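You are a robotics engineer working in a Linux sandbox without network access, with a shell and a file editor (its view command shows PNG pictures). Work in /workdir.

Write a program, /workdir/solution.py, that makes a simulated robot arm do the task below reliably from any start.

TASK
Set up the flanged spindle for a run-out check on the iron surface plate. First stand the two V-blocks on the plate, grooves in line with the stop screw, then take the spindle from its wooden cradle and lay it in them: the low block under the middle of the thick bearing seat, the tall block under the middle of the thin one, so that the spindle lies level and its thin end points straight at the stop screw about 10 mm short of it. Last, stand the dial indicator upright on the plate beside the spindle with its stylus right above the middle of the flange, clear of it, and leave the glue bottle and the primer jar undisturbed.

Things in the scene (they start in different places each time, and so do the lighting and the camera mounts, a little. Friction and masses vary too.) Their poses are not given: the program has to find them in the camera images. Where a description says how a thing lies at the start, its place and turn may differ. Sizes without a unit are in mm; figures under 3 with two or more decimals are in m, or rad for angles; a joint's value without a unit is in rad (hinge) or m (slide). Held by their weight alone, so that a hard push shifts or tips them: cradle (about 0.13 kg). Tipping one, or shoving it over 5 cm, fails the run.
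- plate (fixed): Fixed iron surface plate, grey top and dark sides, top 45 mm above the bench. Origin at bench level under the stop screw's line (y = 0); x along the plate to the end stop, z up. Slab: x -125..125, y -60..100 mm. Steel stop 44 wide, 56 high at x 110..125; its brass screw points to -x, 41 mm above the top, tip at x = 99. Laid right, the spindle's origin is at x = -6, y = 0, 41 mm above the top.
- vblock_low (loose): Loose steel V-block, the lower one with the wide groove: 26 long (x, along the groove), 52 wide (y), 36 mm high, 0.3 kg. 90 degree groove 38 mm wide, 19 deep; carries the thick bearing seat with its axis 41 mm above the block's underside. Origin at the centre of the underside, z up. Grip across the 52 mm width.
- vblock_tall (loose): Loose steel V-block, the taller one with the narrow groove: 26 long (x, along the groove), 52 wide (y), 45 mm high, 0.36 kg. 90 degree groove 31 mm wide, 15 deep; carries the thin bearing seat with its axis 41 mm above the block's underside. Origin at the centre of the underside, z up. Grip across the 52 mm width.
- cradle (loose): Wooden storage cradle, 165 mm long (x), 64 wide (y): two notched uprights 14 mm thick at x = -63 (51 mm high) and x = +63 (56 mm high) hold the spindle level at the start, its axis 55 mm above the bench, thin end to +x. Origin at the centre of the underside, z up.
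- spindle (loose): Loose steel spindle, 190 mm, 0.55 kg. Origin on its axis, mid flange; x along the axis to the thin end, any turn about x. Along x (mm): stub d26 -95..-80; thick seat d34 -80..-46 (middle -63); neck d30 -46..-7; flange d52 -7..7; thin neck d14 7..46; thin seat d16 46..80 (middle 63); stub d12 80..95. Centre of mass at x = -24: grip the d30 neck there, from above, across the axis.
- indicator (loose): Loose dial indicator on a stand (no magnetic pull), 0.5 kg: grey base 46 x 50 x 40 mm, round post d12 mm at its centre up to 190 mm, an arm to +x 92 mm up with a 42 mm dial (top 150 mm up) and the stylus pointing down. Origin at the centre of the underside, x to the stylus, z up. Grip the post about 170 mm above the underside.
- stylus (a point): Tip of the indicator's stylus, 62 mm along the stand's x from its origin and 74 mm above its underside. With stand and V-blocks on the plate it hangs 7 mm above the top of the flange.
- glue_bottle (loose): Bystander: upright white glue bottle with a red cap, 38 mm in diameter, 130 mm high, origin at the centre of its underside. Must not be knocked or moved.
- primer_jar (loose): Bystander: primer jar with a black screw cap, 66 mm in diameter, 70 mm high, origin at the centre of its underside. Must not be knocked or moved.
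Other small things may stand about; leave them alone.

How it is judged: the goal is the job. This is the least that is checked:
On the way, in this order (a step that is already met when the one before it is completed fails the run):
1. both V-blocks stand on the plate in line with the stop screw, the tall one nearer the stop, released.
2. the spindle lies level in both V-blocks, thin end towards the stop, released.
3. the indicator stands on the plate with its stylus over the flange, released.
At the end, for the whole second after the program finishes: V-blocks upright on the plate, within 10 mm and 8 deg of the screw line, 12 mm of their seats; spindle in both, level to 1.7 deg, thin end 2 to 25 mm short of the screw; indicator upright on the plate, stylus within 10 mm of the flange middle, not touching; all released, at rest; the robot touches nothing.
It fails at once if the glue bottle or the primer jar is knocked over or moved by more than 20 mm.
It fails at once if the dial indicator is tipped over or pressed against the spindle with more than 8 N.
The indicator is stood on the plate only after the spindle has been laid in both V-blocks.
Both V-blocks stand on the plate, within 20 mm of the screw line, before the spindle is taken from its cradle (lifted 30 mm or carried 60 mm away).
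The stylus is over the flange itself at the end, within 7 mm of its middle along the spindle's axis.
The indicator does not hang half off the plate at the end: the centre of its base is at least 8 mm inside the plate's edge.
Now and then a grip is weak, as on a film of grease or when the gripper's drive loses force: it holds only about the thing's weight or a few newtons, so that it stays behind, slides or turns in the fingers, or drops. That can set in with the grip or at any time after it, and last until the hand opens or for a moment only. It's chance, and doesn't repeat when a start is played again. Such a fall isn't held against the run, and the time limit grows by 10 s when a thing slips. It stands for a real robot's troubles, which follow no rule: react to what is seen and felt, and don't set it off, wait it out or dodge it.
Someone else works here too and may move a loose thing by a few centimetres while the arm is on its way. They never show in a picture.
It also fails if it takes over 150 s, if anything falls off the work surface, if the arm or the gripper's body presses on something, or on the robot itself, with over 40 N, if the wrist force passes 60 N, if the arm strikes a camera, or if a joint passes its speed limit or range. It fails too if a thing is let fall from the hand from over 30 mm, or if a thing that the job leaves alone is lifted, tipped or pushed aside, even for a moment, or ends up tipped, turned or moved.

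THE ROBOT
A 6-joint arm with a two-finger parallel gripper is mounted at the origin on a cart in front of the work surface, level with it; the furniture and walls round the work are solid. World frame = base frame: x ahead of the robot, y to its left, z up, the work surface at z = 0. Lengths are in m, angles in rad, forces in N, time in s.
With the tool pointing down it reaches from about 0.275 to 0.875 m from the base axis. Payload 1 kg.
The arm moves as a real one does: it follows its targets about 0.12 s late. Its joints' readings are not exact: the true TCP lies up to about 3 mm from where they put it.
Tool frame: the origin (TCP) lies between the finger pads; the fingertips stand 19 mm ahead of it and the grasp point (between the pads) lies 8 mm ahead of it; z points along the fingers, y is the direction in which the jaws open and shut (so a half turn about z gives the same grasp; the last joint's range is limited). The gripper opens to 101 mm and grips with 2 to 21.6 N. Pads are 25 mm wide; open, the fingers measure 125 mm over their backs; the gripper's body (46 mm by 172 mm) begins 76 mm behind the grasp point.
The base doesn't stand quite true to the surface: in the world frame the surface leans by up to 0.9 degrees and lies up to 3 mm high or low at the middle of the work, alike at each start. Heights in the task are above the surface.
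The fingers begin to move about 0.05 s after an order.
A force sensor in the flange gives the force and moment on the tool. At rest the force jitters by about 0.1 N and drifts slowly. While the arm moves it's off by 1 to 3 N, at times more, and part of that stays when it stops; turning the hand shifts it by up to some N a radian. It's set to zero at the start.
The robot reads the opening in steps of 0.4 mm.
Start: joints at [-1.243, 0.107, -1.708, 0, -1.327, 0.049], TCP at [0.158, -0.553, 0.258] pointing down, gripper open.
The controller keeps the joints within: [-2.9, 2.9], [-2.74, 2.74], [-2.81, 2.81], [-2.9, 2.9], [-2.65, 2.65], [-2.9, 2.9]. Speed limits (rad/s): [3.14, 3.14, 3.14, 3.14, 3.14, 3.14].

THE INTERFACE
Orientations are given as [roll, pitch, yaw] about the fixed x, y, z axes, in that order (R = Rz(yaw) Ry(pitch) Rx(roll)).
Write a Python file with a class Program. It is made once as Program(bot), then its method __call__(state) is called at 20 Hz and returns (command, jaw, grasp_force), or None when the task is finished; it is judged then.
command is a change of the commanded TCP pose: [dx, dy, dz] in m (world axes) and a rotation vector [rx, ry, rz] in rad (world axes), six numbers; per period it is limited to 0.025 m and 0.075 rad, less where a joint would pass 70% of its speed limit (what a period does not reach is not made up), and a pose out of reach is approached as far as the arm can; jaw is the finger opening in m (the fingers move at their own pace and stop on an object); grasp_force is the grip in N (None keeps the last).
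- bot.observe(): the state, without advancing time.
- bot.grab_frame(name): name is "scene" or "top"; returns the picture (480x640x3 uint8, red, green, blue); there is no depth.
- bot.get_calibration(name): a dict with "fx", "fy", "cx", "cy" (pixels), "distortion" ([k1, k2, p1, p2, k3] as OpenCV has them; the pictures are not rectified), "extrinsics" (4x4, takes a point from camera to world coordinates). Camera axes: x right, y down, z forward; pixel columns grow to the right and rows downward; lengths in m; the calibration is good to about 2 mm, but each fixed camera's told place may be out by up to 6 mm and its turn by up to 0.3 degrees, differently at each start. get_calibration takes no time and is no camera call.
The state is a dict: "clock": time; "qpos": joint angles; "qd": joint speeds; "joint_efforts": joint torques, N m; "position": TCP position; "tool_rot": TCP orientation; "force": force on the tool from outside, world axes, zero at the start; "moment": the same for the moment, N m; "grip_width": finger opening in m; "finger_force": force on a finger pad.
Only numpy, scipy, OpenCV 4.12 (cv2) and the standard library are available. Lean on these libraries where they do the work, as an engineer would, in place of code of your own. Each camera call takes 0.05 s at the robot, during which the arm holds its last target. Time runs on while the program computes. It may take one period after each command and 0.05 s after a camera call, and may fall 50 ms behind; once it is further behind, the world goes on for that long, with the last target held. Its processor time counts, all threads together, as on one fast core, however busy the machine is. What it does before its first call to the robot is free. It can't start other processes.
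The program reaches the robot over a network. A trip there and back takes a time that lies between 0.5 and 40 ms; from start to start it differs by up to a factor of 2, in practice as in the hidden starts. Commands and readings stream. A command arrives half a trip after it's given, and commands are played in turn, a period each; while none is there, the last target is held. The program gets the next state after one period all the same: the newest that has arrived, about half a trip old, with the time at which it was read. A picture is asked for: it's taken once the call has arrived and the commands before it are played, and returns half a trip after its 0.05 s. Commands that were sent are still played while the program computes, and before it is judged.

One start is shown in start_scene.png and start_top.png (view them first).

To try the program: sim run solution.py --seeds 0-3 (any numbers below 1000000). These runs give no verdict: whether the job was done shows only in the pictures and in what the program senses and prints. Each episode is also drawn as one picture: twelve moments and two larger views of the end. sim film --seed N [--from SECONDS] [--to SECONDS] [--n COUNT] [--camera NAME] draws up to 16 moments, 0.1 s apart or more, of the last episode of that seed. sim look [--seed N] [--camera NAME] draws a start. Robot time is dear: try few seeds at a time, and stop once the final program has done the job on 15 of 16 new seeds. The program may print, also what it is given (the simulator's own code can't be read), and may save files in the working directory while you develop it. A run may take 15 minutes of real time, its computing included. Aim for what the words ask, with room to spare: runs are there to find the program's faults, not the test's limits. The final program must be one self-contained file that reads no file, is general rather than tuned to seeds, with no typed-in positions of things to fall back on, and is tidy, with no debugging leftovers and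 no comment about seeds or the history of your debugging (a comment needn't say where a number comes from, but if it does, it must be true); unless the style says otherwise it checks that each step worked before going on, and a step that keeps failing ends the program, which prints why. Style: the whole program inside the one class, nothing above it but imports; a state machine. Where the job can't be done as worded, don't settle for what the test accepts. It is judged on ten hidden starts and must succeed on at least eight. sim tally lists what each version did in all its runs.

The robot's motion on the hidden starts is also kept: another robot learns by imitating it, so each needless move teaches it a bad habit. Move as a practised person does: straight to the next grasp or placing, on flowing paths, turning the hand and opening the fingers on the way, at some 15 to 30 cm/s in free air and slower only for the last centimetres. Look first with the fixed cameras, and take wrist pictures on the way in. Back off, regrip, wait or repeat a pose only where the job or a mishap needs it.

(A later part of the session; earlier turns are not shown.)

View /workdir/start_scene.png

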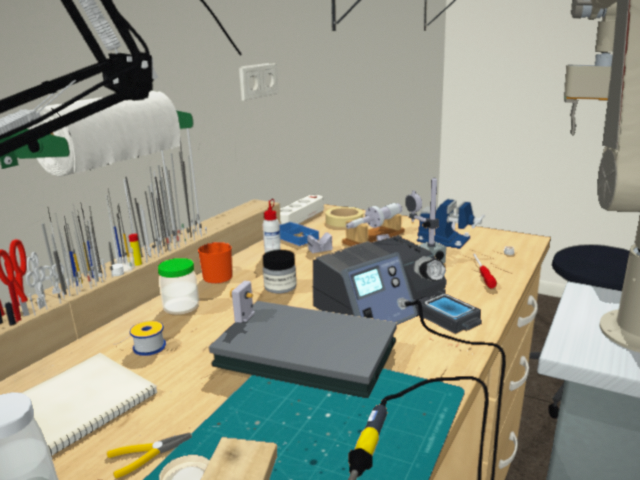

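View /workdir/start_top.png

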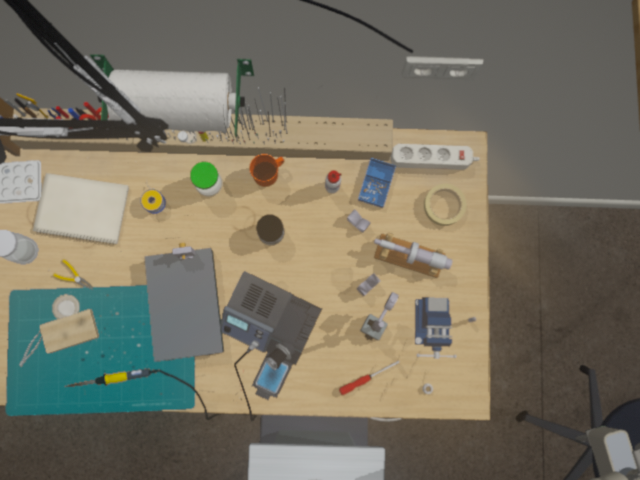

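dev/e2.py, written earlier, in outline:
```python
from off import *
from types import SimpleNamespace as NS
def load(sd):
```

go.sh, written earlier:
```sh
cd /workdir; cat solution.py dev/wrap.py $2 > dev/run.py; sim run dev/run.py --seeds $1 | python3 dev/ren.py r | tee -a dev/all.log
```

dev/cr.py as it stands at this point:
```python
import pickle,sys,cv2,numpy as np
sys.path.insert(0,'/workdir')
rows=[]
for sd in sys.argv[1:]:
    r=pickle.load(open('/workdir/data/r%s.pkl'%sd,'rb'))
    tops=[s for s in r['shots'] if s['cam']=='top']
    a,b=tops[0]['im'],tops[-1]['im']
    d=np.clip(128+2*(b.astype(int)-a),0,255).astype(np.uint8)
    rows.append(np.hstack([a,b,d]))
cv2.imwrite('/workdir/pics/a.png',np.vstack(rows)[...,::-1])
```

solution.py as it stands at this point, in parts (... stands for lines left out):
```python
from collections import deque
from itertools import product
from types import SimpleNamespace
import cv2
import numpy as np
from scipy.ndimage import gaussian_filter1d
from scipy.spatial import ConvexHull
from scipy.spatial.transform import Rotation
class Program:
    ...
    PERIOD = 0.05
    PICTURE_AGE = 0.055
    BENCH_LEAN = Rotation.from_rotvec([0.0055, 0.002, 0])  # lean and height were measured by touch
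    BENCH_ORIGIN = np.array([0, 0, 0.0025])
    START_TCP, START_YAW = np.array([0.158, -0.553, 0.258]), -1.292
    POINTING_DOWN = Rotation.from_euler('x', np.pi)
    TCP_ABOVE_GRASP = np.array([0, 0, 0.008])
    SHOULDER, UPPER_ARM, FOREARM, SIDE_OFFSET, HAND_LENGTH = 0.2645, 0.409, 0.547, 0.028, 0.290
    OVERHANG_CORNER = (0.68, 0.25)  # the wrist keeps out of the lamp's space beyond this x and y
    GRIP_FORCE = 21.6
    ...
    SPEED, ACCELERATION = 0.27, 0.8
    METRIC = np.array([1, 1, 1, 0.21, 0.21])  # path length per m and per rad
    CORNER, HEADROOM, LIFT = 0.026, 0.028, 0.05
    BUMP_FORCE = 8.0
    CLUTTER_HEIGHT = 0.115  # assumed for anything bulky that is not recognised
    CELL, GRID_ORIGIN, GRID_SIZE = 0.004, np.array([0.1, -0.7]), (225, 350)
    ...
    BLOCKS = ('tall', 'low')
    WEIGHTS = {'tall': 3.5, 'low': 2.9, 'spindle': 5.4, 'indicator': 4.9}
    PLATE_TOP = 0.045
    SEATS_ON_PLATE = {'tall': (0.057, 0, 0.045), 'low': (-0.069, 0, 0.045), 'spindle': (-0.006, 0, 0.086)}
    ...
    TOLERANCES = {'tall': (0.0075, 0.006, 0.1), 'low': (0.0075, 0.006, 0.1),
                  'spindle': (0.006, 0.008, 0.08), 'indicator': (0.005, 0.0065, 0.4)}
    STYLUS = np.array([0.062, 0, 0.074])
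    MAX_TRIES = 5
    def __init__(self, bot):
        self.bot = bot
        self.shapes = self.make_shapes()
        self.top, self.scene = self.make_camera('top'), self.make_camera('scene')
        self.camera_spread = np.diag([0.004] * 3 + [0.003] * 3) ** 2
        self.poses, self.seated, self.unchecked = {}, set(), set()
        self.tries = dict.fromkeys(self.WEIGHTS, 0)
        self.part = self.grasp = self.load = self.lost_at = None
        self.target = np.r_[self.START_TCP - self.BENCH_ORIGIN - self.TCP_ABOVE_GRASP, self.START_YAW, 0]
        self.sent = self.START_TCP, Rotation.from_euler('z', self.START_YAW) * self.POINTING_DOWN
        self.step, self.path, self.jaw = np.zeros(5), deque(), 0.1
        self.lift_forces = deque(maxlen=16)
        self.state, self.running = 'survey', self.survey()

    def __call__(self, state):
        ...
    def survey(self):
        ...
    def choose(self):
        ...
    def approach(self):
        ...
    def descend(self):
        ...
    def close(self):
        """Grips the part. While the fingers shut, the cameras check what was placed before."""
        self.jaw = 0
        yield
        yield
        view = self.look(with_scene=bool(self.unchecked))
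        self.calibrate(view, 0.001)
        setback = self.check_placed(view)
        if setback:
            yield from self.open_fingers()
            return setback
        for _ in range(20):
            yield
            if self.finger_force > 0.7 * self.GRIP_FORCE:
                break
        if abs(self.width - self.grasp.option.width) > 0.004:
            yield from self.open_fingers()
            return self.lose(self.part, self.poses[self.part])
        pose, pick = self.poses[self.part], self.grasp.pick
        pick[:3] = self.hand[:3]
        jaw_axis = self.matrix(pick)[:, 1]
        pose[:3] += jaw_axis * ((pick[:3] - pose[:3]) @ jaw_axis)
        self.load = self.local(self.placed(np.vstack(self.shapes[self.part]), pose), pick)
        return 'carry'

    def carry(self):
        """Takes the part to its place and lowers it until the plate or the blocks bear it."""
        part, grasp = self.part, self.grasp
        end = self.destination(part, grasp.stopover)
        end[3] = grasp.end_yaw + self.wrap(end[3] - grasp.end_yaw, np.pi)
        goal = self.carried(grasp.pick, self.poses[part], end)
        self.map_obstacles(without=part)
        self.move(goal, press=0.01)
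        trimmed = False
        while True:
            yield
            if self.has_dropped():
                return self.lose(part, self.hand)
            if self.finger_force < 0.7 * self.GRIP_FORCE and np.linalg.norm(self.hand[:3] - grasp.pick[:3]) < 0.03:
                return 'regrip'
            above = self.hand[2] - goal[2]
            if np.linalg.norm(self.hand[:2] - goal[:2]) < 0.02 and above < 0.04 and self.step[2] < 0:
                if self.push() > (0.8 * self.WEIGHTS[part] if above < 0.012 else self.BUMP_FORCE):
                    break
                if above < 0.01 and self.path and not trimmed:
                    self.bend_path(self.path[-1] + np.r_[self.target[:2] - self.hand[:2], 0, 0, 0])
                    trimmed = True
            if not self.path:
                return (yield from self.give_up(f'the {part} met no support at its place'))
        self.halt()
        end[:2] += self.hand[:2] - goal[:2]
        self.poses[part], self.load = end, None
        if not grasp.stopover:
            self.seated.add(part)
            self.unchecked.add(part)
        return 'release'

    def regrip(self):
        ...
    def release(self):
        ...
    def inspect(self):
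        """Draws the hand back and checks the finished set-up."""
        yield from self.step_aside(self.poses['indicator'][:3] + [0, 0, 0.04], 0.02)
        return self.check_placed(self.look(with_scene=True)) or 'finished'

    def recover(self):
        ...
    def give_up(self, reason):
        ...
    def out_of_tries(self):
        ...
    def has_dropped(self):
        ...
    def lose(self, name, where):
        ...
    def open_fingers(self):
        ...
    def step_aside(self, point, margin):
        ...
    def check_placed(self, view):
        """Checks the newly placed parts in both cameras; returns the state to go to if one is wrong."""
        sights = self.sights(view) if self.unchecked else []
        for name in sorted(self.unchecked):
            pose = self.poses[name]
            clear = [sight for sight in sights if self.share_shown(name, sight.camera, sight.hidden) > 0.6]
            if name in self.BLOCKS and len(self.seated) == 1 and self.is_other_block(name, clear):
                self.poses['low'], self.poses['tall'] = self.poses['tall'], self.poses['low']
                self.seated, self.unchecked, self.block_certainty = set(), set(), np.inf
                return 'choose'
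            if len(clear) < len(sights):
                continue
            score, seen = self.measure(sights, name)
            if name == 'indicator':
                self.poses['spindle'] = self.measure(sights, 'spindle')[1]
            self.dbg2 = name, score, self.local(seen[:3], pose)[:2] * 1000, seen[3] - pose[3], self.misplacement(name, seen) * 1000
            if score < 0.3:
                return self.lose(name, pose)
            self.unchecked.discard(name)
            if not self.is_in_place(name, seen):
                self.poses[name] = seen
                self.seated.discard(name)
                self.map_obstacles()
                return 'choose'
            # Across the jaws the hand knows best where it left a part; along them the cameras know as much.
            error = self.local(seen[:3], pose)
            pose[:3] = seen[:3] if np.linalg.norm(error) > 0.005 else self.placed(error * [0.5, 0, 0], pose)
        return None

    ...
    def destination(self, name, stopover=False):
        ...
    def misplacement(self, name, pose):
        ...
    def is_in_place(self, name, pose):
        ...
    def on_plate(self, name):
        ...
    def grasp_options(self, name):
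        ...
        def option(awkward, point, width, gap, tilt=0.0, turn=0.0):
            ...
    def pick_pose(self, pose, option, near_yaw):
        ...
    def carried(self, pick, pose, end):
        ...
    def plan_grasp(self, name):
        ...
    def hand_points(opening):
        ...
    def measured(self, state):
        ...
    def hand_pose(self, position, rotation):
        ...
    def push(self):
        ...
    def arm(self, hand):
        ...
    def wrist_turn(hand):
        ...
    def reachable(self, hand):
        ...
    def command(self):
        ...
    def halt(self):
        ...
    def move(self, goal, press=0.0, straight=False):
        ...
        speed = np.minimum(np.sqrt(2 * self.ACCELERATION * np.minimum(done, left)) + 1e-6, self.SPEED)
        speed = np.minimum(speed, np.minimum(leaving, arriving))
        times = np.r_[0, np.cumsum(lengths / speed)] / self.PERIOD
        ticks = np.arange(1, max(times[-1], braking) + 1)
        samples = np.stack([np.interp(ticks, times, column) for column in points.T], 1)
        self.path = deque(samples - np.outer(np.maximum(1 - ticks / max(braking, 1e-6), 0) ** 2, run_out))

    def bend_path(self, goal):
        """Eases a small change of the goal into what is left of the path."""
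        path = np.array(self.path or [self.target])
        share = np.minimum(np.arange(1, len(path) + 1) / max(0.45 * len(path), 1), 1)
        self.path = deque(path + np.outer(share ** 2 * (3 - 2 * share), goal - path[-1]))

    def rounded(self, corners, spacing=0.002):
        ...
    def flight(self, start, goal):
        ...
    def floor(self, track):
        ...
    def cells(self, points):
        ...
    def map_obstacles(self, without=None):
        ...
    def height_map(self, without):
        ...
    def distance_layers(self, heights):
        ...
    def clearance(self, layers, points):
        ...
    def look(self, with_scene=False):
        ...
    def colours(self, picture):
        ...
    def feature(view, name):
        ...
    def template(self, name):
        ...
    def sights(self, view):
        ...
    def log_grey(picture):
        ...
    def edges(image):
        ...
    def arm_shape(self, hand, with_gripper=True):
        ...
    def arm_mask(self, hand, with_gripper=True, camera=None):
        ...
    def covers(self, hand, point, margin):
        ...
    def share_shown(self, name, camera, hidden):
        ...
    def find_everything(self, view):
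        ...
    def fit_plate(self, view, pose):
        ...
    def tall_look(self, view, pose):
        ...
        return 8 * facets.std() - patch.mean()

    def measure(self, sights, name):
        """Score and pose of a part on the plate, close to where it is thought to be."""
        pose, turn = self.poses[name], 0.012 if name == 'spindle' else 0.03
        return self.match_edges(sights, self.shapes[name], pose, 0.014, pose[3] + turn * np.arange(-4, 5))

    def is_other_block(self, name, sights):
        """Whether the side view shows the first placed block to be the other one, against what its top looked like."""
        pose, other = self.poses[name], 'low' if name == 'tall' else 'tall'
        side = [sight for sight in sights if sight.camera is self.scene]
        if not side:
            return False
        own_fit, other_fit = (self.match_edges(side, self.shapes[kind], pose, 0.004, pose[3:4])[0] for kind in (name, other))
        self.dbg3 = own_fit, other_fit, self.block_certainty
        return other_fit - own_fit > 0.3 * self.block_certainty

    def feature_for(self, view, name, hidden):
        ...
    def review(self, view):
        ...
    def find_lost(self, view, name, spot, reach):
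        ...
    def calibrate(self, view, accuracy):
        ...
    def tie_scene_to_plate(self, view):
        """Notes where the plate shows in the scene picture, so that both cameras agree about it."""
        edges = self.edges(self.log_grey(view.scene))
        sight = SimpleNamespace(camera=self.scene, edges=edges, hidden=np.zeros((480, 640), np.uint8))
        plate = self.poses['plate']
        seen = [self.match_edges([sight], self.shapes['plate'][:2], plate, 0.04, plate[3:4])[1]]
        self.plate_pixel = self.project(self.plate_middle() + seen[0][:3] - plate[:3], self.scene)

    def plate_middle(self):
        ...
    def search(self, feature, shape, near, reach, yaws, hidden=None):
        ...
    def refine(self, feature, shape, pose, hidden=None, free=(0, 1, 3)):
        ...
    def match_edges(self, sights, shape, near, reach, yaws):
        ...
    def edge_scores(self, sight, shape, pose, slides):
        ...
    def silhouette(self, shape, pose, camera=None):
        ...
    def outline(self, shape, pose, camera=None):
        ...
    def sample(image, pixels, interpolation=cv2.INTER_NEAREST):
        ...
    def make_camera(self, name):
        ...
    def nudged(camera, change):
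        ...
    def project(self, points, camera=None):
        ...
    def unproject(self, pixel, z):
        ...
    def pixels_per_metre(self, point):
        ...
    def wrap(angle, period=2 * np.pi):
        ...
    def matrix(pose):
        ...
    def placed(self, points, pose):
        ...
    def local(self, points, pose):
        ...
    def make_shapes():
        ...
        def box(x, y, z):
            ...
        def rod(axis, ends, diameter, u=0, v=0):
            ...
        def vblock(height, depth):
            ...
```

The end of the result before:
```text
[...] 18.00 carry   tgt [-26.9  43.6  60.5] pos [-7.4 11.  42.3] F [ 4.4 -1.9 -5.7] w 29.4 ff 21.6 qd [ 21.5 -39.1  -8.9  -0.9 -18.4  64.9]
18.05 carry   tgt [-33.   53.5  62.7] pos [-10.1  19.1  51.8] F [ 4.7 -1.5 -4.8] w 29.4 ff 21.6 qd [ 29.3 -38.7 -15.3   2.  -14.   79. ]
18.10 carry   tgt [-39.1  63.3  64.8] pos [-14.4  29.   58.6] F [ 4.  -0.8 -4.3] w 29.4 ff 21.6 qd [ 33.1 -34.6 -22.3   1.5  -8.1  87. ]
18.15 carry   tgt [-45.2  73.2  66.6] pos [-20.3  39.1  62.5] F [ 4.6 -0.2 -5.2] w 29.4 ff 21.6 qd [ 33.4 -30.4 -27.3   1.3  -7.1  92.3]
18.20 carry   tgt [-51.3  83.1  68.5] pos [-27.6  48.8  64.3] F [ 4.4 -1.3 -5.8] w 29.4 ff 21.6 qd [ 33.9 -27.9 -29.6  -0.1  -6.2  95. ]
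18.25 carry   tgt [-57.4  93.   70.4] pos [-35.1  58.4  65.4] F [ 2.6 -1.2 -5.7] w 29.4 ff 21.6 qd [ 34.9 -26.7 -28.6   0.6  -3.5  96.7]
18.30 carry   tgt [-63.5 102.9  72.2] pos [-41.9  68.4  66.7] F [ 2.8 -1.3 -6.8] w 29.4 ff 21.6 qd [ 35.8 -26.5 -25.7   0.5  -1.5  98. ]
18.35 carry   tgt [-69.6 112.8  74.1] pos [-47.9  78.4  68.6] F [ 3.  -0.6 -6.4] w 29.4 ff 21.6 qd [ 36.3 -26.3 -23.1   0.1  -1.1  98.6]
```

```bash
cd /workdir && cat > dev/x3.py <<'E'
    def choose(self):
        self.part='spindle'; self.grasp=self.plan_grasp('spindle'); self.move(self.grasp.pick); return 'approach'
    def carry(self):
        pick=self.target.copy(); rad=np.r_[pick[:2]/np.hypot(*pick[:2]),0,0,0]; up=np.array([0,0,1,0,0.])
        def prof(v0,k):
            h=[0]
            while h[-1]<.04: h.append(h[-1]+.05*(v0+k*h[-1]))
            return np.array(h[1:])
        ss=lambda x:(lambda x:x*x*(3-2*x))(np.clip(x,0,1))
        trials=[(.025,5,0,0),(.012,5,0,0),(.025,5,.005,0),(.025,5,0,.005),(.018,5,.004,0),(.018,5,0,.004),(.06,5,0,0)]
        for n,(v0,k,a,b) in enumerate(trials):
            self.part='t%d'%n
            H=prof(v0,k)
            for h in H:
                w=ss(h/.008)*(1-ss((h-.012)/.028))
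                self.path=deque([pick+up*h+rad*a*w]); self.lean=b*w; yield
            for _ in range(8): yield
            self.part='spindle'
            for h in np.r_[np.linspace(.04,.008,10),np.linspace(.008,0,9)]:
                self.path=deque([pick+up*h]); yield
            for _ in range(5): yield
            self.jaw=.05
            for _ in range(8): yield
            self.jaw=0
            for _ in range(8): yield
        self.jaw=.06
        for _ in range(8): yield
        return 'finished'
    def command(self):
        previous, self.target = self.target, self.path.popleft() if self.path else self.target
        self.step = self.target - previous
        b=getattr(self,'lean',0); r=np.r_[self.target[:2]/np.hypot(*self.target[:2]),0]
        position = self.BENCH_LEAN.apply(self.placed(self.TCP_ABOVE_GRASP, self.target)) + self.BENCH_ORIGIN+r*b
        rotation = Rotation.from_rotvec(np.array([r[1],-r[0],0])*b/.29)*self.BENCH_LEAN * Rotation.from_matrix(self.matrix(self.target)) * self.POINTING_DOWN
        shift, turn = position - self.sent[0], (rotation * self.sent[1].inv()).as_rotvec()
        shift *= 0.024 / max(np.linalg.norm(shift), 0.024)
        turn *= 0.073 / max(np.linalg.norm(turn), 0.073)
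        self.sent = self.sent[0] + shift, Rotation.from_rotvec(turn) * self.sent[1]
        return np.r_[shift, turn]
E
cat > dev/lift2.py <<'E'
import pickle,sys,numpy as np
from scipy.spatial.transform import Rotation as Ro
np.set_printoptions(precision=1,suppress=True,linewidth=220)
L=pickle.load(open('/workdir/data/r%s.pkl'%sys.argv[1],'rb'))['log']
for n in range(9):
    I=[k for k,l in enumerate(L) if l['part']=='t%d'%n]
    if not I: continue
    o=L[I[0]]['pos'];rad=o[:2]/np.hypot(*o[:2])
    P=np.array([L[i]['pos']-o for i in I])*1e3
    T=np.array([Ro.from_euler('xyz',L[i]['s']['tool_rot']).apply([0,0,1])[:2]@rad for i in I])*290
    print(n,'h  ',P[:,2]);print('  rad',P[:,:2]@rad);print('  tlt',T-T[0])
E
bash dev/go.sh 18 dev/x3.py | grep -v drawn; python3 dev/lift2.py 18
```

```text
seed 18: ran (1.81 s, 0.28 s of it while the program computed)
  peaks (forces smoothed over 0.04 s; joint_speed as a share of its limit): {'wrist_N': 0.37, 'joint_speed': 0.0}
  printed:
    Traceback (most recent call last):
      File "/workdir/dev/run.py", line 1068, in __call__
        try: out = Base.__call__(self, s)
                   ~~~~~~~~~~~~~^^^^^^^^^
      File "/workdir/dev/run.py", line 79, in __call__
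        next(self.running)
        ~~~~^^^^^^^^^^^^^^
    TypeError: 'str' object is not an iterator
    
1 run
```

```bash
cd /workdir && sed -i "s/self.move(self.grasp.pick); return 'approach'/self.move(self.grasp.pick); yield; return 'approach'/" dev/x3.py; bash dev/go.sh 18 dev/x3.py | grep -v drawn; python3 dev/lift2.py 18
```

```text
seed 18: ran (26.23 s, 0.33 s of it while the program computed)
  peaks (forces smoothed over 0.04 s; joint_speed as a share of its limit): {'wrist_N': 9.25, 'joint_speed': 0.24}
  printed:
    0.5:app/sp (look 0.64 @0.125) 24.8:fin/sp
1 run
0 h   [ 0.   0.   0.   0.   0.   0.1  0.1  0.9  3.7  8.9 16.1 24.8 34.5 42.4 46.1 45.9 43.2 40.3]
  rad [ 0.  -0.  -0.  -0.  -0.6 -3.2 -6.1 -7.8 -8.2 -7.8 -6.2 -4.3 -2.7  0.1  3.5  3.3 -0.5 -3.6]
  tlt [ 0.   0.2  0.1  0.1 -0.4 -2.4 -4.7 -5.9 -6.  -5.8 -4.6 -3.2 -2.   0.3  3.   2.7 -0.5 -2.9]
1 h   [ 0.  -0.  -0.   0.   0.   0.   0.1  0.1  0.1  0.4  1.9  5.5 11.  18.  26.1 34.8 41.8 45.1 44.9 42.5 39.9]
  rad [ 0.   0.  -0.  -0.  -0.  -0.  -0.1 -1.2 -3.9 -6.3 -7.1 -6.9 -5.9 -4.2 -2.6 -1.6  0.8  3.8  3.6  0.2 -2.5]
  tlt [ 0.  -0.  -0.  -0.  -0.   0.   0.1 -0.8 -2.9 -4.8 -5.2 -5.  -4.3 -3.  -1.9 -1.1  0.9  3.3  3.1  0.1 -2. ]
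2 h   [ 0.  -0.   0.   0.   0.   0.1  0.1  0.7  3.   7.4 14.2 23.3 33.6 42.  46.  46.  43.4 40.2]
  rad [ 0.   0.   0.  -0.  -0.  -0.  -0.1 -1.  -2.4 -2.9 -2.4 -2.1 -1.9  0.9  4.8  4.6  0.4 -2.6]
  tlt [ 0.  -0.  -0.  -0.1 -0.6 -1.6 -2.6 -3.9 -5.3 -5.5 -4.3 -3.1 -2.2  0.6  4.   3.7  0.3 -2.1]
3 h   [ 0.   0.  -0.  -0.   0.   0.1  0.1  0.6  2.8  7.4 14.2 23.2 33.3 41.4 45.1 44.9 42.4 39.5]
  rad [ 0.   0.  -0.  -0.   0.   0.   0.  -0.4 -2.1 -3.4 -2.7 -1.8 -1.2  1.3  4.6  4.2  0.2 -2.7]
  tlt [ 0.  -0.  -0.   0.   0.2  0.6  1.   1.  -0.3 -1.4 -1.2 -0.8 -0.6  1.4  4.1  3.6  0.2 -2.1]
4 h   [ 0.  -0.   0.   0.   0.   0.   0.1  0.2  0.8  2.9  7.  13.3 21.6 31.4 41.6 49.8 53.7 53.5 50.6 47.3]
  rad [ 0.  -0.   0.  -0.  -0.  -0.  -0.  -0.5 -1.8 -3.  -3.2 -2.3 -1.6 -1.7 -1.3  1.7  5.3  4.8  0.7 -2.3]
  tlt [ 0.  -0.  -0.  -0.  -0.2 -0.6 -1.4 -2.4 -3.9 -5.  -5.  -3.8 -2.6 -2.  -1.2  1.6  4.6  4.   0.6 -1.8]
5 h   [ 0.  -0.  -0.  -0.   0.   0.   0.1  0.2  0.8  3.1  7.2 13.4 21.6 31.3 41.3 49.3 53.  52.8 50.  47. ]
  rad [ 0.  -0.  -0.  -0.  -0.  -0.  -0.  -0.3 -1.7 -3.5 -4.  -3.  -2.1 -2.  -1.4  1.4  4.6  4.   0.1 -2.8]
  tlt [ 0.  -0.  -0.  -0.   0.1  0.3  0.6  0.6 -0.3 -1.6 -2.  -1.4 -1.1 -1.3 -0.9  1.5  4.1  3.4  0.1 -2.1]
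6 h   [ 0.  -0.   0.   0.   0.2  0.9  3.7  9.4 19.3 32.6 44.8 51.4 52.  48.4 43.5]
  rad [  0.    0.   -0.   -0.   -1.3  -5.9 -10.1 -10.2  -7.6  -4.3   1.    6.7   6.9   1.6  -3.1]
  tlt [ 0.  -0.  -0.   0.2 -0.7 -4.3 -7.5 -7.5 -5.6 -3.2  1.1  5.7  5.7  1.2 -2.5]
```

```bash
cd /workdir && cat > dev/lift3.py <<'E'
import pickle,sys,numpy as np
np.set_printoptions(precision=1,suppress=True,linewidth=220)
for part in ('tall','low','spindle','indicator'):
  for sd in sys.argv[1:]:
    L=pickle.load(open('/workdir/data/r%s.pkl'%sd,'rb'))['log']
    I=[k for k,l in enumerate(L) if l['mode']=='carry' and l['part']==part]
    if not I: continue
    o=L[I[0]]['pos'];rad=o[:2]/np.hypot(*o[:2]);P=np.array([L[i]['pos']-o for i in I[:16]])*1e3
    h=np.maximum.accumulate(P[:,2]+np.arange(len(P))*1e-3)
    print(part,sd,'r %.2f'%np.hypot(*o[:2]),'rad at h=1,3,8,15',np.interp([1,3,8,15],h,P[:,:2]@rad),'tan',np.interp([1,3,8,15],h,P[:,:2]@[-rad[1],rad[0]]))
E
python3 dev/lift3.py 2 3 7 9 10 14
```

```text
tall 2 r 0.67 rad at h=1,3,8,15 [-3.4 -4.3 -3.9 -3.4] tan [1.  1.1 1.  1. ]
tall 3 r 0.71 rad at h=1,3,8,15 [-3.6 -4.4 -4.2 -3.6] tan [1.9 2.2 2.7 3.9]
tall 7 r 0.57 rad at h=1,3,8,15 [-4.1 -5.  -4.3 -3.6] tan [0.3 0.3 0.3 0.4]
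tall 9 r 0.71 rad at h=1,3,8,15 [-3.4 -4.1 -3.9 -3. ] tan [0.4 0.3 0.5 1.4]
tall 10 r 0.63 rad at h=1,3,8,15 [-3.4 -4.1 -3.6 -2.8] tan [2.2 2.9 4.1 6.2]
tall 14 r 0.61 rad at h=1,3,8,15 [-4.2 -5.  -4.3 -3.7] tan [1.1 1.2 1.5 2.2]
low 2 r 0.57 rad at h=1,3,8,15 [-4.7 -5.7 -5.  -4.5] tan [-0.1 -0.   0.3  1.2]
low 3 r 0.68 rad at h=1,3,8,15 [-4.2 -5.2 -5.  -4.7] tan [0.3 0.4 0.7 1.5]
low 7 r 0.63 rad at h=1,3,8,15 [-3.5 -4.2 -3.6 -3.6] tan [0.6 0.9 1.7 3.2]
low 9 r 0.57 rad at h=1,3,8,15 [-3.8 -4.3 -3.6 -3.1] tan [-0.4 -0.4 -0.4 -0.5]
low 10 r 0.68 rad at h=1,3,8,15 [-4.5 -5.3 -5.1 -4.9] tan [0.2 0.2 0.3 1.1]
low 14 r 0.65 rad at h=1,3,8,15 [-6.5 -7.1 -6.8 -6.1] tan [0.  0.  0.  0.1]
spindle 2 r 0.66 rad at h=1,3,8,15 [-6.1 -8.  -7.7 -7. ] tan [0.1 0.1 0.1 0.5]
spindle 3 r 0.66 rad at h=1,3,8,15 [-3.3 -5.3 -5.5 -5.3] tan [-0.  -0.   0.2  1. ]
spindle 7 r 0.68 rad at h=1,3,8,15 [-3.8 -6.2 -6.2 -5.4] tan [0.1 0.2 0.4 1.1]
spindle 9 r 0.68 rad at h=1,3,8,15 [-6.  -7.7 -7.7 -7.1] tan [0.2 0.3 0.5 1.1]
spindle 10 r 0.64 rad at h=1,3,8,15 [-5.7 -7.3 -7.  -6.4] tan [0.2 0.2 0.5 1.3]
spindle 14 r 0.70 rad at h=1,3,8,15 [-3.7 -6.5 -7.3 -6.7] tan [0.2 0.3 0.4 0.7]
indicator 2 r 0.45 rad at h=1,3,8,15 [-5.6 -6.5 -6.3 -4.3] tan [0.7 0.8 0.9 1.3]
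indicator 3 r 0.47 rad at h=1,3,8,15 [-4.1 -5.5 -6.2 -4.9] tan [0.6 1.  1.8 3.1]
indicator 7 r 0.49 rad at h=1,3,8,15 [-5.  -6.1 -6.2 -4.4] tan [0.4 0.8 1.5 2.4]
indicator 9 r 0.52 rad at h=1,3,8,15 [-4.5 -6.2 -6.6 -5. ] tan [0.3 0.9 2.  3.5]
indicator 10 r 0.43 rad at h=1,3,8,15 [-4.6 -5.5 -5.7 -4.1] tan [1.8 2.2 3.  4.3]
indicator 14 r 0.46 rad at h=1,3,8,15 [-4.2 -5.5 -6.  -4.7] tan [-0.1 -0.1 -0.1  0.2]
```

```bash
cd /workdir && python3 - <<'E'
s=open('solution.py').read()
s=s.replace("""        self.move(goal, press=0.01)
        trimmed""","""        self.move(goal, press=0.01)
        self.counter_sway(self.WEIGHTS[part])
        trimmed""")
s=s.replace("""    def bend_path(self, goal):""","""    def counter_sway(self, weight):
        \"\"\"The arm sways inwards as it takes a weight, which would drag the cradle: bows the path's start outwards.\"\"\"
        outwards = np.r_[self.target[:2] / np.hypot(*self.target[:2]), 0, 0, 0]
        for tick in range(min(10, len(self.path))):
            self.path[tick] = self.path[tick] + outwards * (0.002 + 0.0008 * weight) * np.sin(np.pi * (tick + 1) / 11) ** 2

    def bend_path(self, goal):""")
open('solution.py','w').write(s)
E
cat > dev/e5.py <<'E'
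from e2 import *
import cv2
ims=[]
for sd in sys.argv[1:]:
    d,p,sh,view=load(sd)
    p.top=d['top'];p.poses=d['poses'];p.target=d['log'][-1]['target'];p.map_obstacles()
    pose=p.poses['tall'];print(sd,pose, 'plate',p.poses['plate'])
    layers=p.distance_layers(p.height_map('tall'))
    for o in p.grasp_options('tall'):
        pk=p.pick_pose(pose,o,p.target[3]);print('  gap %.3f tilt %.2f cl %.1f'%(o.gap,o.tilt,1e3*p.clearance(layers,p.placed(p.hand_points(o.width+o.gap),pk))),[p.reachable(p.pick_pose(pose,o,p.target[3]+h)) for h in (0,-np.pi,np.pi)])
    im=sh[-2]['im'].copy();c=p.project(pose[:3]).astype(int)
    crop=cv2.resize(im[c[1]-60:c[1]+60,c[0]-60:c[0]+60],None,fx=4,fy=4,interpolation=cv2.INTER_CUBIC)
    H=p.height_map(None);i,j=p.cells(pose[None,:3]);i,j=i[0],j[0]
    h=cv2.resize((H[i-35:i+35,j-35:j+35][::-1,::-1]*1500).clip(0,255).astype(np.uint8),(480,480),interpolation=cv2.INTER_NEAREST)
    ims.append(np.vstack([crop,np.dstack([h]*3)]))
cv2.imwrite('/workdir/pics/a.png',np.hstack(ims)[...,::-1])
E
cd dev && python3 e5.py 13 15 16
```

View /workdir/pics/a.png

```text
13 [0.565 0.206 0.013 5.363 1.571] plate [0.536 0.346 0.    6.139 0.   ]
  gap 0.030 tilt 0.79 cl 0.0 [np.True_, np.False_, np.True_]
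  gap 0.030 tilt 0.65 cl 0.0 [np.True_, np.False_, np.True_]
  gap 0.030 tilt 0.92 cl 0.0 [np.True_, np.False_, np.True_]
  gap 0.018 tilt 0.79 cl 0.0 [np.True_, np.False_, np.True_]
  gap 0.030 tilt 0.30 cl 0.0 [np.True_, np.False_, np.True_]
  gap 0.018 tilt 0.65 cl 0.0 [np.True_, np.False_, np.True_]
  gap 0.018 tilt 0.92 cl 0.0 [np.True_, np.False_, np.True_]
  gap 0.030 tilt 0.00 cl 0.0 [np.True_, np.False_, np.True_]
  gap 0.018 tilt 0.30 cl 0.0 [np.True_, np.False_, np.True_]
  gap 0.030 tilt -0.30 cl 0.0 [np.True_, np.False_, np.True_]
  gap 0.018 tilt 0.00 cl 0.0 [np.True_, np.False_, np.True_]
  gap 0.030 tilt -0.60 cl 0.0 [np.True_, np.False_, np.True_]
  gap 0.018 tilt -0.30 cl 0.0 [np.True_, np.False_, np.True_]
  gap 0.018 tilt -0.60 cl 0.0 [np.True_, np.False_, np.True_]
15 [0.566 0.163 0.013 5.185 1.571] plate [0.524 0.343 0.    6.027 0.   ]
  gap 0.030 tilt 0.79 cl 0.0 [np.True_, np.False_, np.True_]
  gap 0.030 tilt 0.65 cl 0.0 [np.True_, np.False_, np.True_]
  gap 0.030 tilt 0.92 cl 0.0 [np.True_, np.False_, np.True_]
  gap 0.018 tilt 0.79 cl 0.0 [np.True_, np.False_, np.True_]
  gap 0.030 tilt 0.30 cl 0.0 [np.True_, np.False_, np.True_]
  gap 0.018 tilt 0.65 cl 0.0 [np.True_, np.False_, np.True_]
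  gap 0.018 tilt 0.92 cl 0.0 [np.True_, np.False_, np.True_]
  gap 0.030 tilt 0.00 cl 0.0 [np.True_, np.False_, np.True_]
  gap 0.018 tilt 0.30 cl 0.0 [np.True_, np.False_, np.True_]
  gap 0.030 tilt -0.30 cl 0.0 [np.True_, np.False_, np.True_]
  gap 0.018 tilt 0.00 cl 0.0 [np.True_, np.False_, np.True_]
  gap 0.030 tilt -0.60 cl 0.0 [np.True_, np.False_, np.True_]
  gap 0.018 tilt -0.30 cl 0.0 [np.True_, np.False_, np.True_]
  gap 0.018 tilt -0.60 cl 0.0 [np.True_, np.False_, np.True_]
16 [0.549 0.209 0.013 2.772 1.571] plate [0.515 0.317 0.    6.186 0.   ]
  gap 0.030 tilt 0.79 cl 0.0 [np.True_, np.False_, np.True_]
  gap 0.030 tilt 0.65 cl 0.0 [np.True_, np.False_, np.True_]
  gap 0.030 tilt 0.92 cl 0.0 [np.False_, np.False_, np.False_]
  gap 0.018 tilt 0.79 cl 0.0 [np.True_, np.False_, np.True_]
  gap 0.030 tilt 0.30 cl 0.0 [np.True_, np.False_, np.True_]
  gap 0.018 tilt 0.65 cl 0.0 [np.True_, np.False_, np.True_]
  gap 0.018 tilt 0.92 cl 0.0 [np.False_, np.False_, np.False_]
  gap 0.030 tilt 0.00 cl 0.0 [np.True_, np.False_, np.True_]
  gap 0.018 tilt 0.30 cl 0.0 [np.True_, np.False_, np.True_]
  gap 0.030 tilt -0.30 cl 0.0 [np.True_, np.False_, np.True_]
  gap 0.018 tilt 0.00 cl 0.0 [np.True_, np.False_, np.True_]
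  gap 0.030 tilt -0.60 cl 0.0 [np.True_, np.False_, np.True_]
  gap 0.018 tilt -0.30 cl 0.0 [np.True_, np.False_, np.True_]
  gap 0.018 tilt -0.60 cl 0.0 [np.True_, np.False_, np.True_]
```

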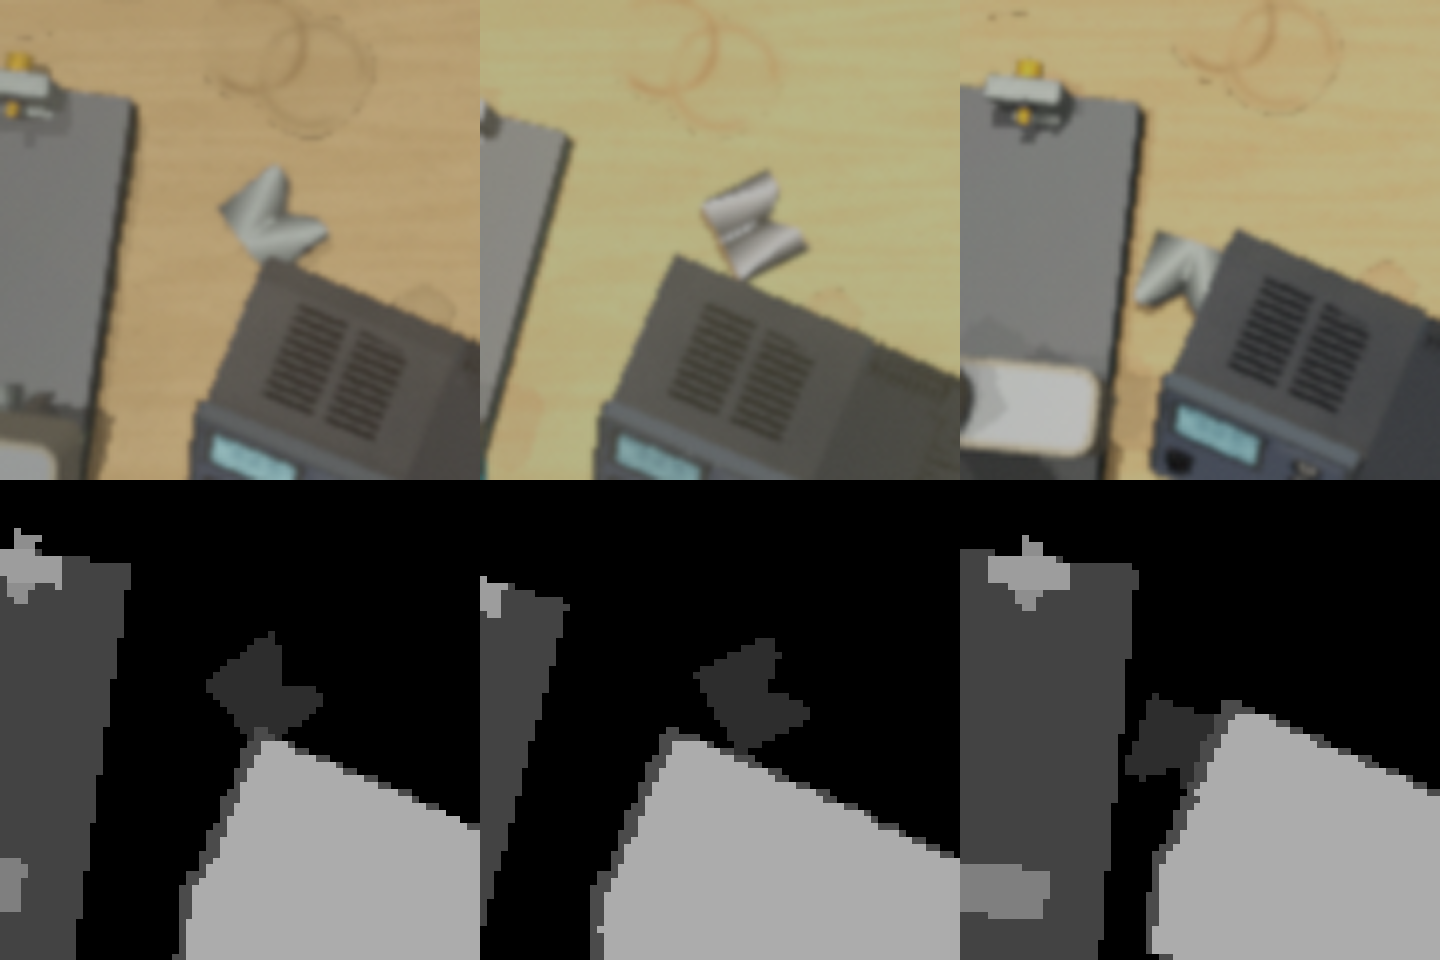

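```bash
cd /workdir/dev && cat > e6.py <<'E'
from e2 import *
import cv2
ims=[]
for sd in sys.argv[1:]:
    d,p,sh,view=load(sd)
    for i,s in enumerate(sh[:-2]):
        if s['mode']!='close' or s['cam']!='top' or sh[i+1]['cam']!='scene':continue
        name={'low':'tall','spindle':'low'}.get(s['part'])
        if not name: continue
        p.top=s['top'];p.poses=s['poses'];v=view(i);S=p.sights(v);pose=p.poses[name];h=.045 if name=='tall' else .036
        flip=pose+[0,0,h,0,np.pi]
        out='%s %s'%(sd,name)
        for nm,SS in(('top',S[:1]),('scene',S[1:]),('both',S)):
            out+='  %s %.2f/%.2f'%(nm,*(p.match_edges(SS,p.shapes[name],q,.008,pose[3]+.03*np.arange(-2,3))[0] for q in (pose,flip)))
        print(out,'shown %.2f'%p.share_shown(name,p.scene,S[1].hidden),'look %.2f'%p.tall_look(v,pose))
        c=p.project(pose[:3]+[0,0,.02],p.scene).astype(int);c2=p.project(pose[:3]+[0,0,.02]).astype(int)
        ims.append(np.vstack([cv2.resize(im[k[1]-25:k[1]+25,k[0]-25:k[0]+25],None,fx=3,fy=3,interpolation=cv2.INTER_CUBIC) for im,k in((v.scene,c),(v.picture,c2))]))
cv2.imwrite('/workdir/pics/a.png',np.hstack(ims)[...,::-1])
E
python3 e6.py 12 14 2 3 7 10
```

View /workdir/pics/a.png

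```text
12 tall  top 0.98/0.99  scene 0.71/0.66  both 0.75/0.73 shown 1.00 look 0.12
12 low  top 0.61/0.60  scene 0.84/0.64  both 0.65/0.59 shown 1.00 look 0.43
14 tall  top 0.83/0.87  scene 0.69/0.56  both 0.58/0.57 shown 1.00 look 1.19
14 low  top 1.00/0.89  scene 0.95/0.80  both 0.91/0.81 shown 1.00 look 0.42
2 tall  top 0.77/0.72  scene 0.83/0.61  both 0.70/0.60 shown 1.00 look 1.29
2 low  top 0.55/0.51  scene 1.21/0.75  both 0.87/0.60 shown 1.00 look 0.58
3 tall  top 1.23/1.22  scene 0.81/0.66  both 0.98/0.82 shown 0.87 look 1.28
3 low  top 0.80/0.81  scene 1.21/1.02  both 1.00/0.88 shown 1.00 look 0.51
7 tall  top 0.98/0.97  scene 1.08/0.95  both 1.01/0.93 shown 1.00 look 1.66
7 low  top 0.65/0.68  scene 1.38/0.99  both 0.99/0.80 shown 1.00 look 0.57
10 tall  top 0.72/0.76  scene 0.53/0.34  both 0.54/0.49 shown 1.00 look 1.48
10 low  top 0.58/0.58  scene 0.96/0.64  both 0.71/0.57 shown 1.00 look 0.66
```

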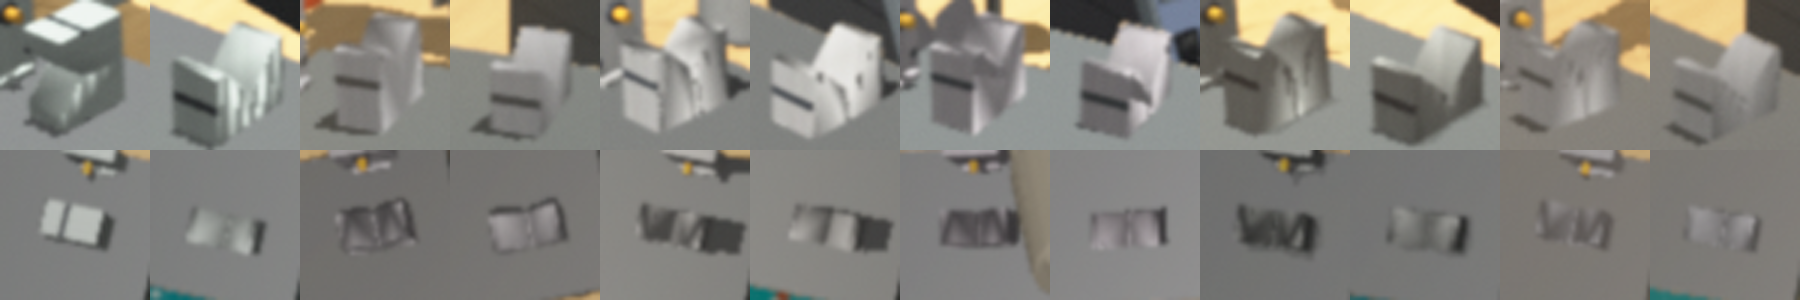

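```bash
cd /workdir/dev && cat > e7.py <<'E'
from e2 import *
for sd in sys.argv[1:]:
    d,p,sh,view=load(sd)
    L_=d['log'];ab=[(L_[i]['part'][:2],round(L_[i+1]['pos'][2]*1e3,1)) for i in range(len(L_)-1) if L_[i]['mode']=='carry' and L_[i+1]['mode']=='release']
    for i,s in enumerate(sh[:-2]):
        if s['mode']!='close' or s['cam']!='top' or sh[i+1]['cam']!='scene' or s['part']!='indicator':continue
        p.top=s['top'];p.poses=s['poses'];v=view(i);S=p.sights(v);pose=p.poses['spindle']
        t=time.process_time()
        print(sd,np.round([p.match_edges(S,p.shapes['spindle'],pose+[0,0,abs(q)*.063,0,q],.014,pose[3]+.024*np.arange(-2,3))[0] for q in (-.15,-.1,-.05,0,.05,.1,.15)],2),ab,time.process_time()-t);break
E
python3 e7.py 12 14 2 3 7 8 9 10
```

```text
12 [0.61 0.53 0.51 0.55 0.52 0.48 0.44] [('ta', np.float64(71.4)), ('lo', np.float64(70.6)), ('sp', np.float64(92.4)), ('in', np.float64(216.0))] 0.14605912099999996
14 [0.54 0.6  0.64 0.75 0.62 0.52 0.49] [('ta', np.float64(73.1)), ('lo', np.float64(70.8)), ('sp', np.float64(84.2)), ('in', np.float64(214.0))] 0.15639448099999997
2 [0.49 0.58 0.68 0.74 0.63 0.45 0.43] [('ta', np.float64(71.4)), ('lo', np.float64(65.4)), ('sp', np.float64(83.4)), ('in', np.float64(213.9))] 0.14735147500000023
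3 [0.51 0.5  0.61 0.73 0.62 0.44 0.4 ] [('ta', np.float64(73.3)), ('lo', np.float64(70.4)), ('sp', np.float64(83.2)), ('in', np.float64(214.0))] 0.1497021249999997
7 [0.5  0.53 0.65 0.66 0.57 0.48 0.42] [('ta', np.float64(73.5)), ('lo', np.float64(70.1)), ('sp', np.float64(83.1)), ('in', np.float64(214.0))] 0.13307001299999976
8 [0.57 0.59 0.71 0.79 0.62 0.53 0.47] [('ta', np.float64(73.3)), ('lo', np.float64(70.2)), ('sp', np.float64(83.2)), ('in', np.float64(213.9))] 0.14671221300000026
9 [0.5  0.57 0.67 0.71 0.57 0.49 0.47] [('ta', np.float64(73.8)), ('lo', np.float64(70.2)), ('sp', np.float64(83.4)), ('in', np.float64(214.0)), ('in', np.float64(213.9))] 0.1453416720000007
10 [0.54 0.56 0.53 0.69 0.56 0.49 0.42] [('ta', np.float64(73.4)), ('lo', np.float64(70.4)), ('sp', np.float64(83.4)), ('in', np.float64(214.0))] 0.14647622299999963
```

```bash
cd /workdir && python3 - <<'E'
s=open('solution.py').read()
def rep(a,b):
    global s
    assert s.count(a)==1,a
    s=s.replace(a,b)
rep("""        self.part = self.grasp = self.load = self.lost_at = None
""","""        self.part = self.grasp = self.load = self.lost_at = None
        self.touched_early = {}
""")
rep("        setback = self.check_placed(view)\n","        setback = yield from self.check_placed(view)\n")
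rep("        return self.check_placed(self.look(with_scene=True)) or 'finished'","        return (yield from self.check_placed(self.look(with_scene=True))) or 'finished'")
rep("""        self.poses[part], self.load = end, None
""","""        self.poses[part], self.load, self.touched_early[part] = end, None, above > 0.005
""")
rep("""            if score < 0.3:
                return self.lose(name, pose)
""","""            if score < 0.3:
                return self.lose(name, pose)
            if name == 'spindle' and self.touched_early.get(name) and self.slopes(sights, seen, score):
                return (yield from self.give_up('the spindle does not lie level: a V-block is not standing groove up'))
""")
rep("""    def is_other_block(self""","""    def slopes(self, sights, pose, level_score):
        \"\"\"Whether the spindle fits the pictures better with one of its seats propped up than lying level.\"\"\"
        propped = (pose + [0, 0, 0.063 * abs(pitch), 0, pitch] for pitch in (-0.2, -0.15, -0.1, 0.1, 0.15, 0.2))
        return any(self.match_edges(sights, self.shapes['spindle'], guess, 0.014, pose[3:4])[0] > level_score for guess in propped)

    def is_other_block(self""")
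rep("""        seen = [self.match_edges([sight], self.shapes['plate'][:2], plate, 0.04, plate[3:4])[1]]
        self.plate_pixel = self.project(self.plate_middle() + seen[0][:3] - plate[:3], self.scene)""","""        _, seen = self.match_edges([sight], self.shapes['plate'][:2], plate, 0.04, plate[3:4])
        self.plate_pixel = self.project(self.plate_middle() + seen[:3] - plate[:3], self.scene)""")
open('solution.py','w').write(s)
E
cat > dev/x4.py <<'E'
    def command(self):
        # weak drive on the first lift of the low block and of the spindle; low block then dropped early
        return Base.command(self)
_call=Program.__call__
def call(self,s):
    out=_call(self,s)
    if out is None: return None
    weak=self.__dict__.setdefault('weak',{})
    if self.state=='carry' and self.part in('tall','spindle') and self.part not in weak: weak[self.part]=1
    if weak.get(self.part)==1:
        if out[1]>0: weak[self.part]=2
        else: return out[0],out[1],8.0
    if self.state=='carry' and self.part=='low' and 'low' not in weak and self.hand[2]>.085:
        self.k=getattr(self,'k',0)+1
        if self.k>3: weak['low']=2
        return out[0],self.grasp.option.width+.006,out[2]
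    return out
Program.__call__=call
E
bash dev/go.sh 19-21 dev/x4.py | grep -v drawn
```

```text
seed 19: ran (33.1 s, 0.49 s of it while the program computed)
  peaks (forces smoothed over 0.04 s; joint_speed as a share of its limit): {'wrist_N': 6.26, 'joint_speed': 0.38}
  printed:
    Stopped in state "choose": the low is not in place after 5 tries.
    0.0:app/ta (look 0.27 @0.157) 4.0:rec/ta (look 0.71 @0.183) 5.2:app/ta (look 0.58 @0.165) 7.3:reg/ta 11.0:app/lo (look 0.54 @0.162) (id 0.88/0.50) [ta 0.87 d[-0.7 -0.2] off[0.8 0.8]] 14.9:rec/lo (look 0.74 @0.209) 16.0:app/lo (look 0.57 @0.130) 22.0:app/lo 25.2:app/lo 28.4:app/lo 31.7:fin/lo
seed 20: ran (32.55 s, 0.41 s of it while the program computed)
  peaks (forces smoothed over 0.04 s; joint_speed as a share of its limit): {'wrist_N': 6.15, 'joint_speed': 0.34}; upsets: ['vblock_low was moved 26 mm at 3.1 s']
  printed:
    Stopped in state "choose": the low is not in place after 5 tries.
    0.0:app/ta (look 0.70 @0.269) 5.3:reg/ta 8.7:app/lo (look 0.38 @0.149) (id 0.92/0.62) [ta 0.98 d[ 0.  -0.7] off[0.3 0.9]] 13.1:rec/lo (look 0.66 @0.234) 13.9:app/lo (look 0.32 @0.191) 21.1:app/lo 24.6:app/lo 27.9:app/lo 31.1:fin/lo
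seed 21: ran (31.62 s, 1.57 s of it while the program computed)
  peaks (forces smoothed over 0.04 s; joint_speed as a share of its limit): {'wrist_N': 5.12, 'joint_speed': 0.44}
  printed:
    Stopped in state "choose": the tall is not in place after 5 tries.
    0.0:app/ta (look 0.39 @0.274) 4.3:reg/ta 9.0:app/lo (look 0.78 @0.137) (id 0.35/0.55) [ta 0.77 d[ 16.2 -10.5] off[16.3 11.1]] 11.7:app/ta 16.4:app/lo (look 0.60 @0.134) (id 0.33/0.26) [ta 0.77 d[  1.4 -11.9] off[ 1.5 14.6]] 19.1:app/ta 23.6:rec/ta 25.0:app/ta 28.2:rec/ta 30.2:fin/ta
3 run
```

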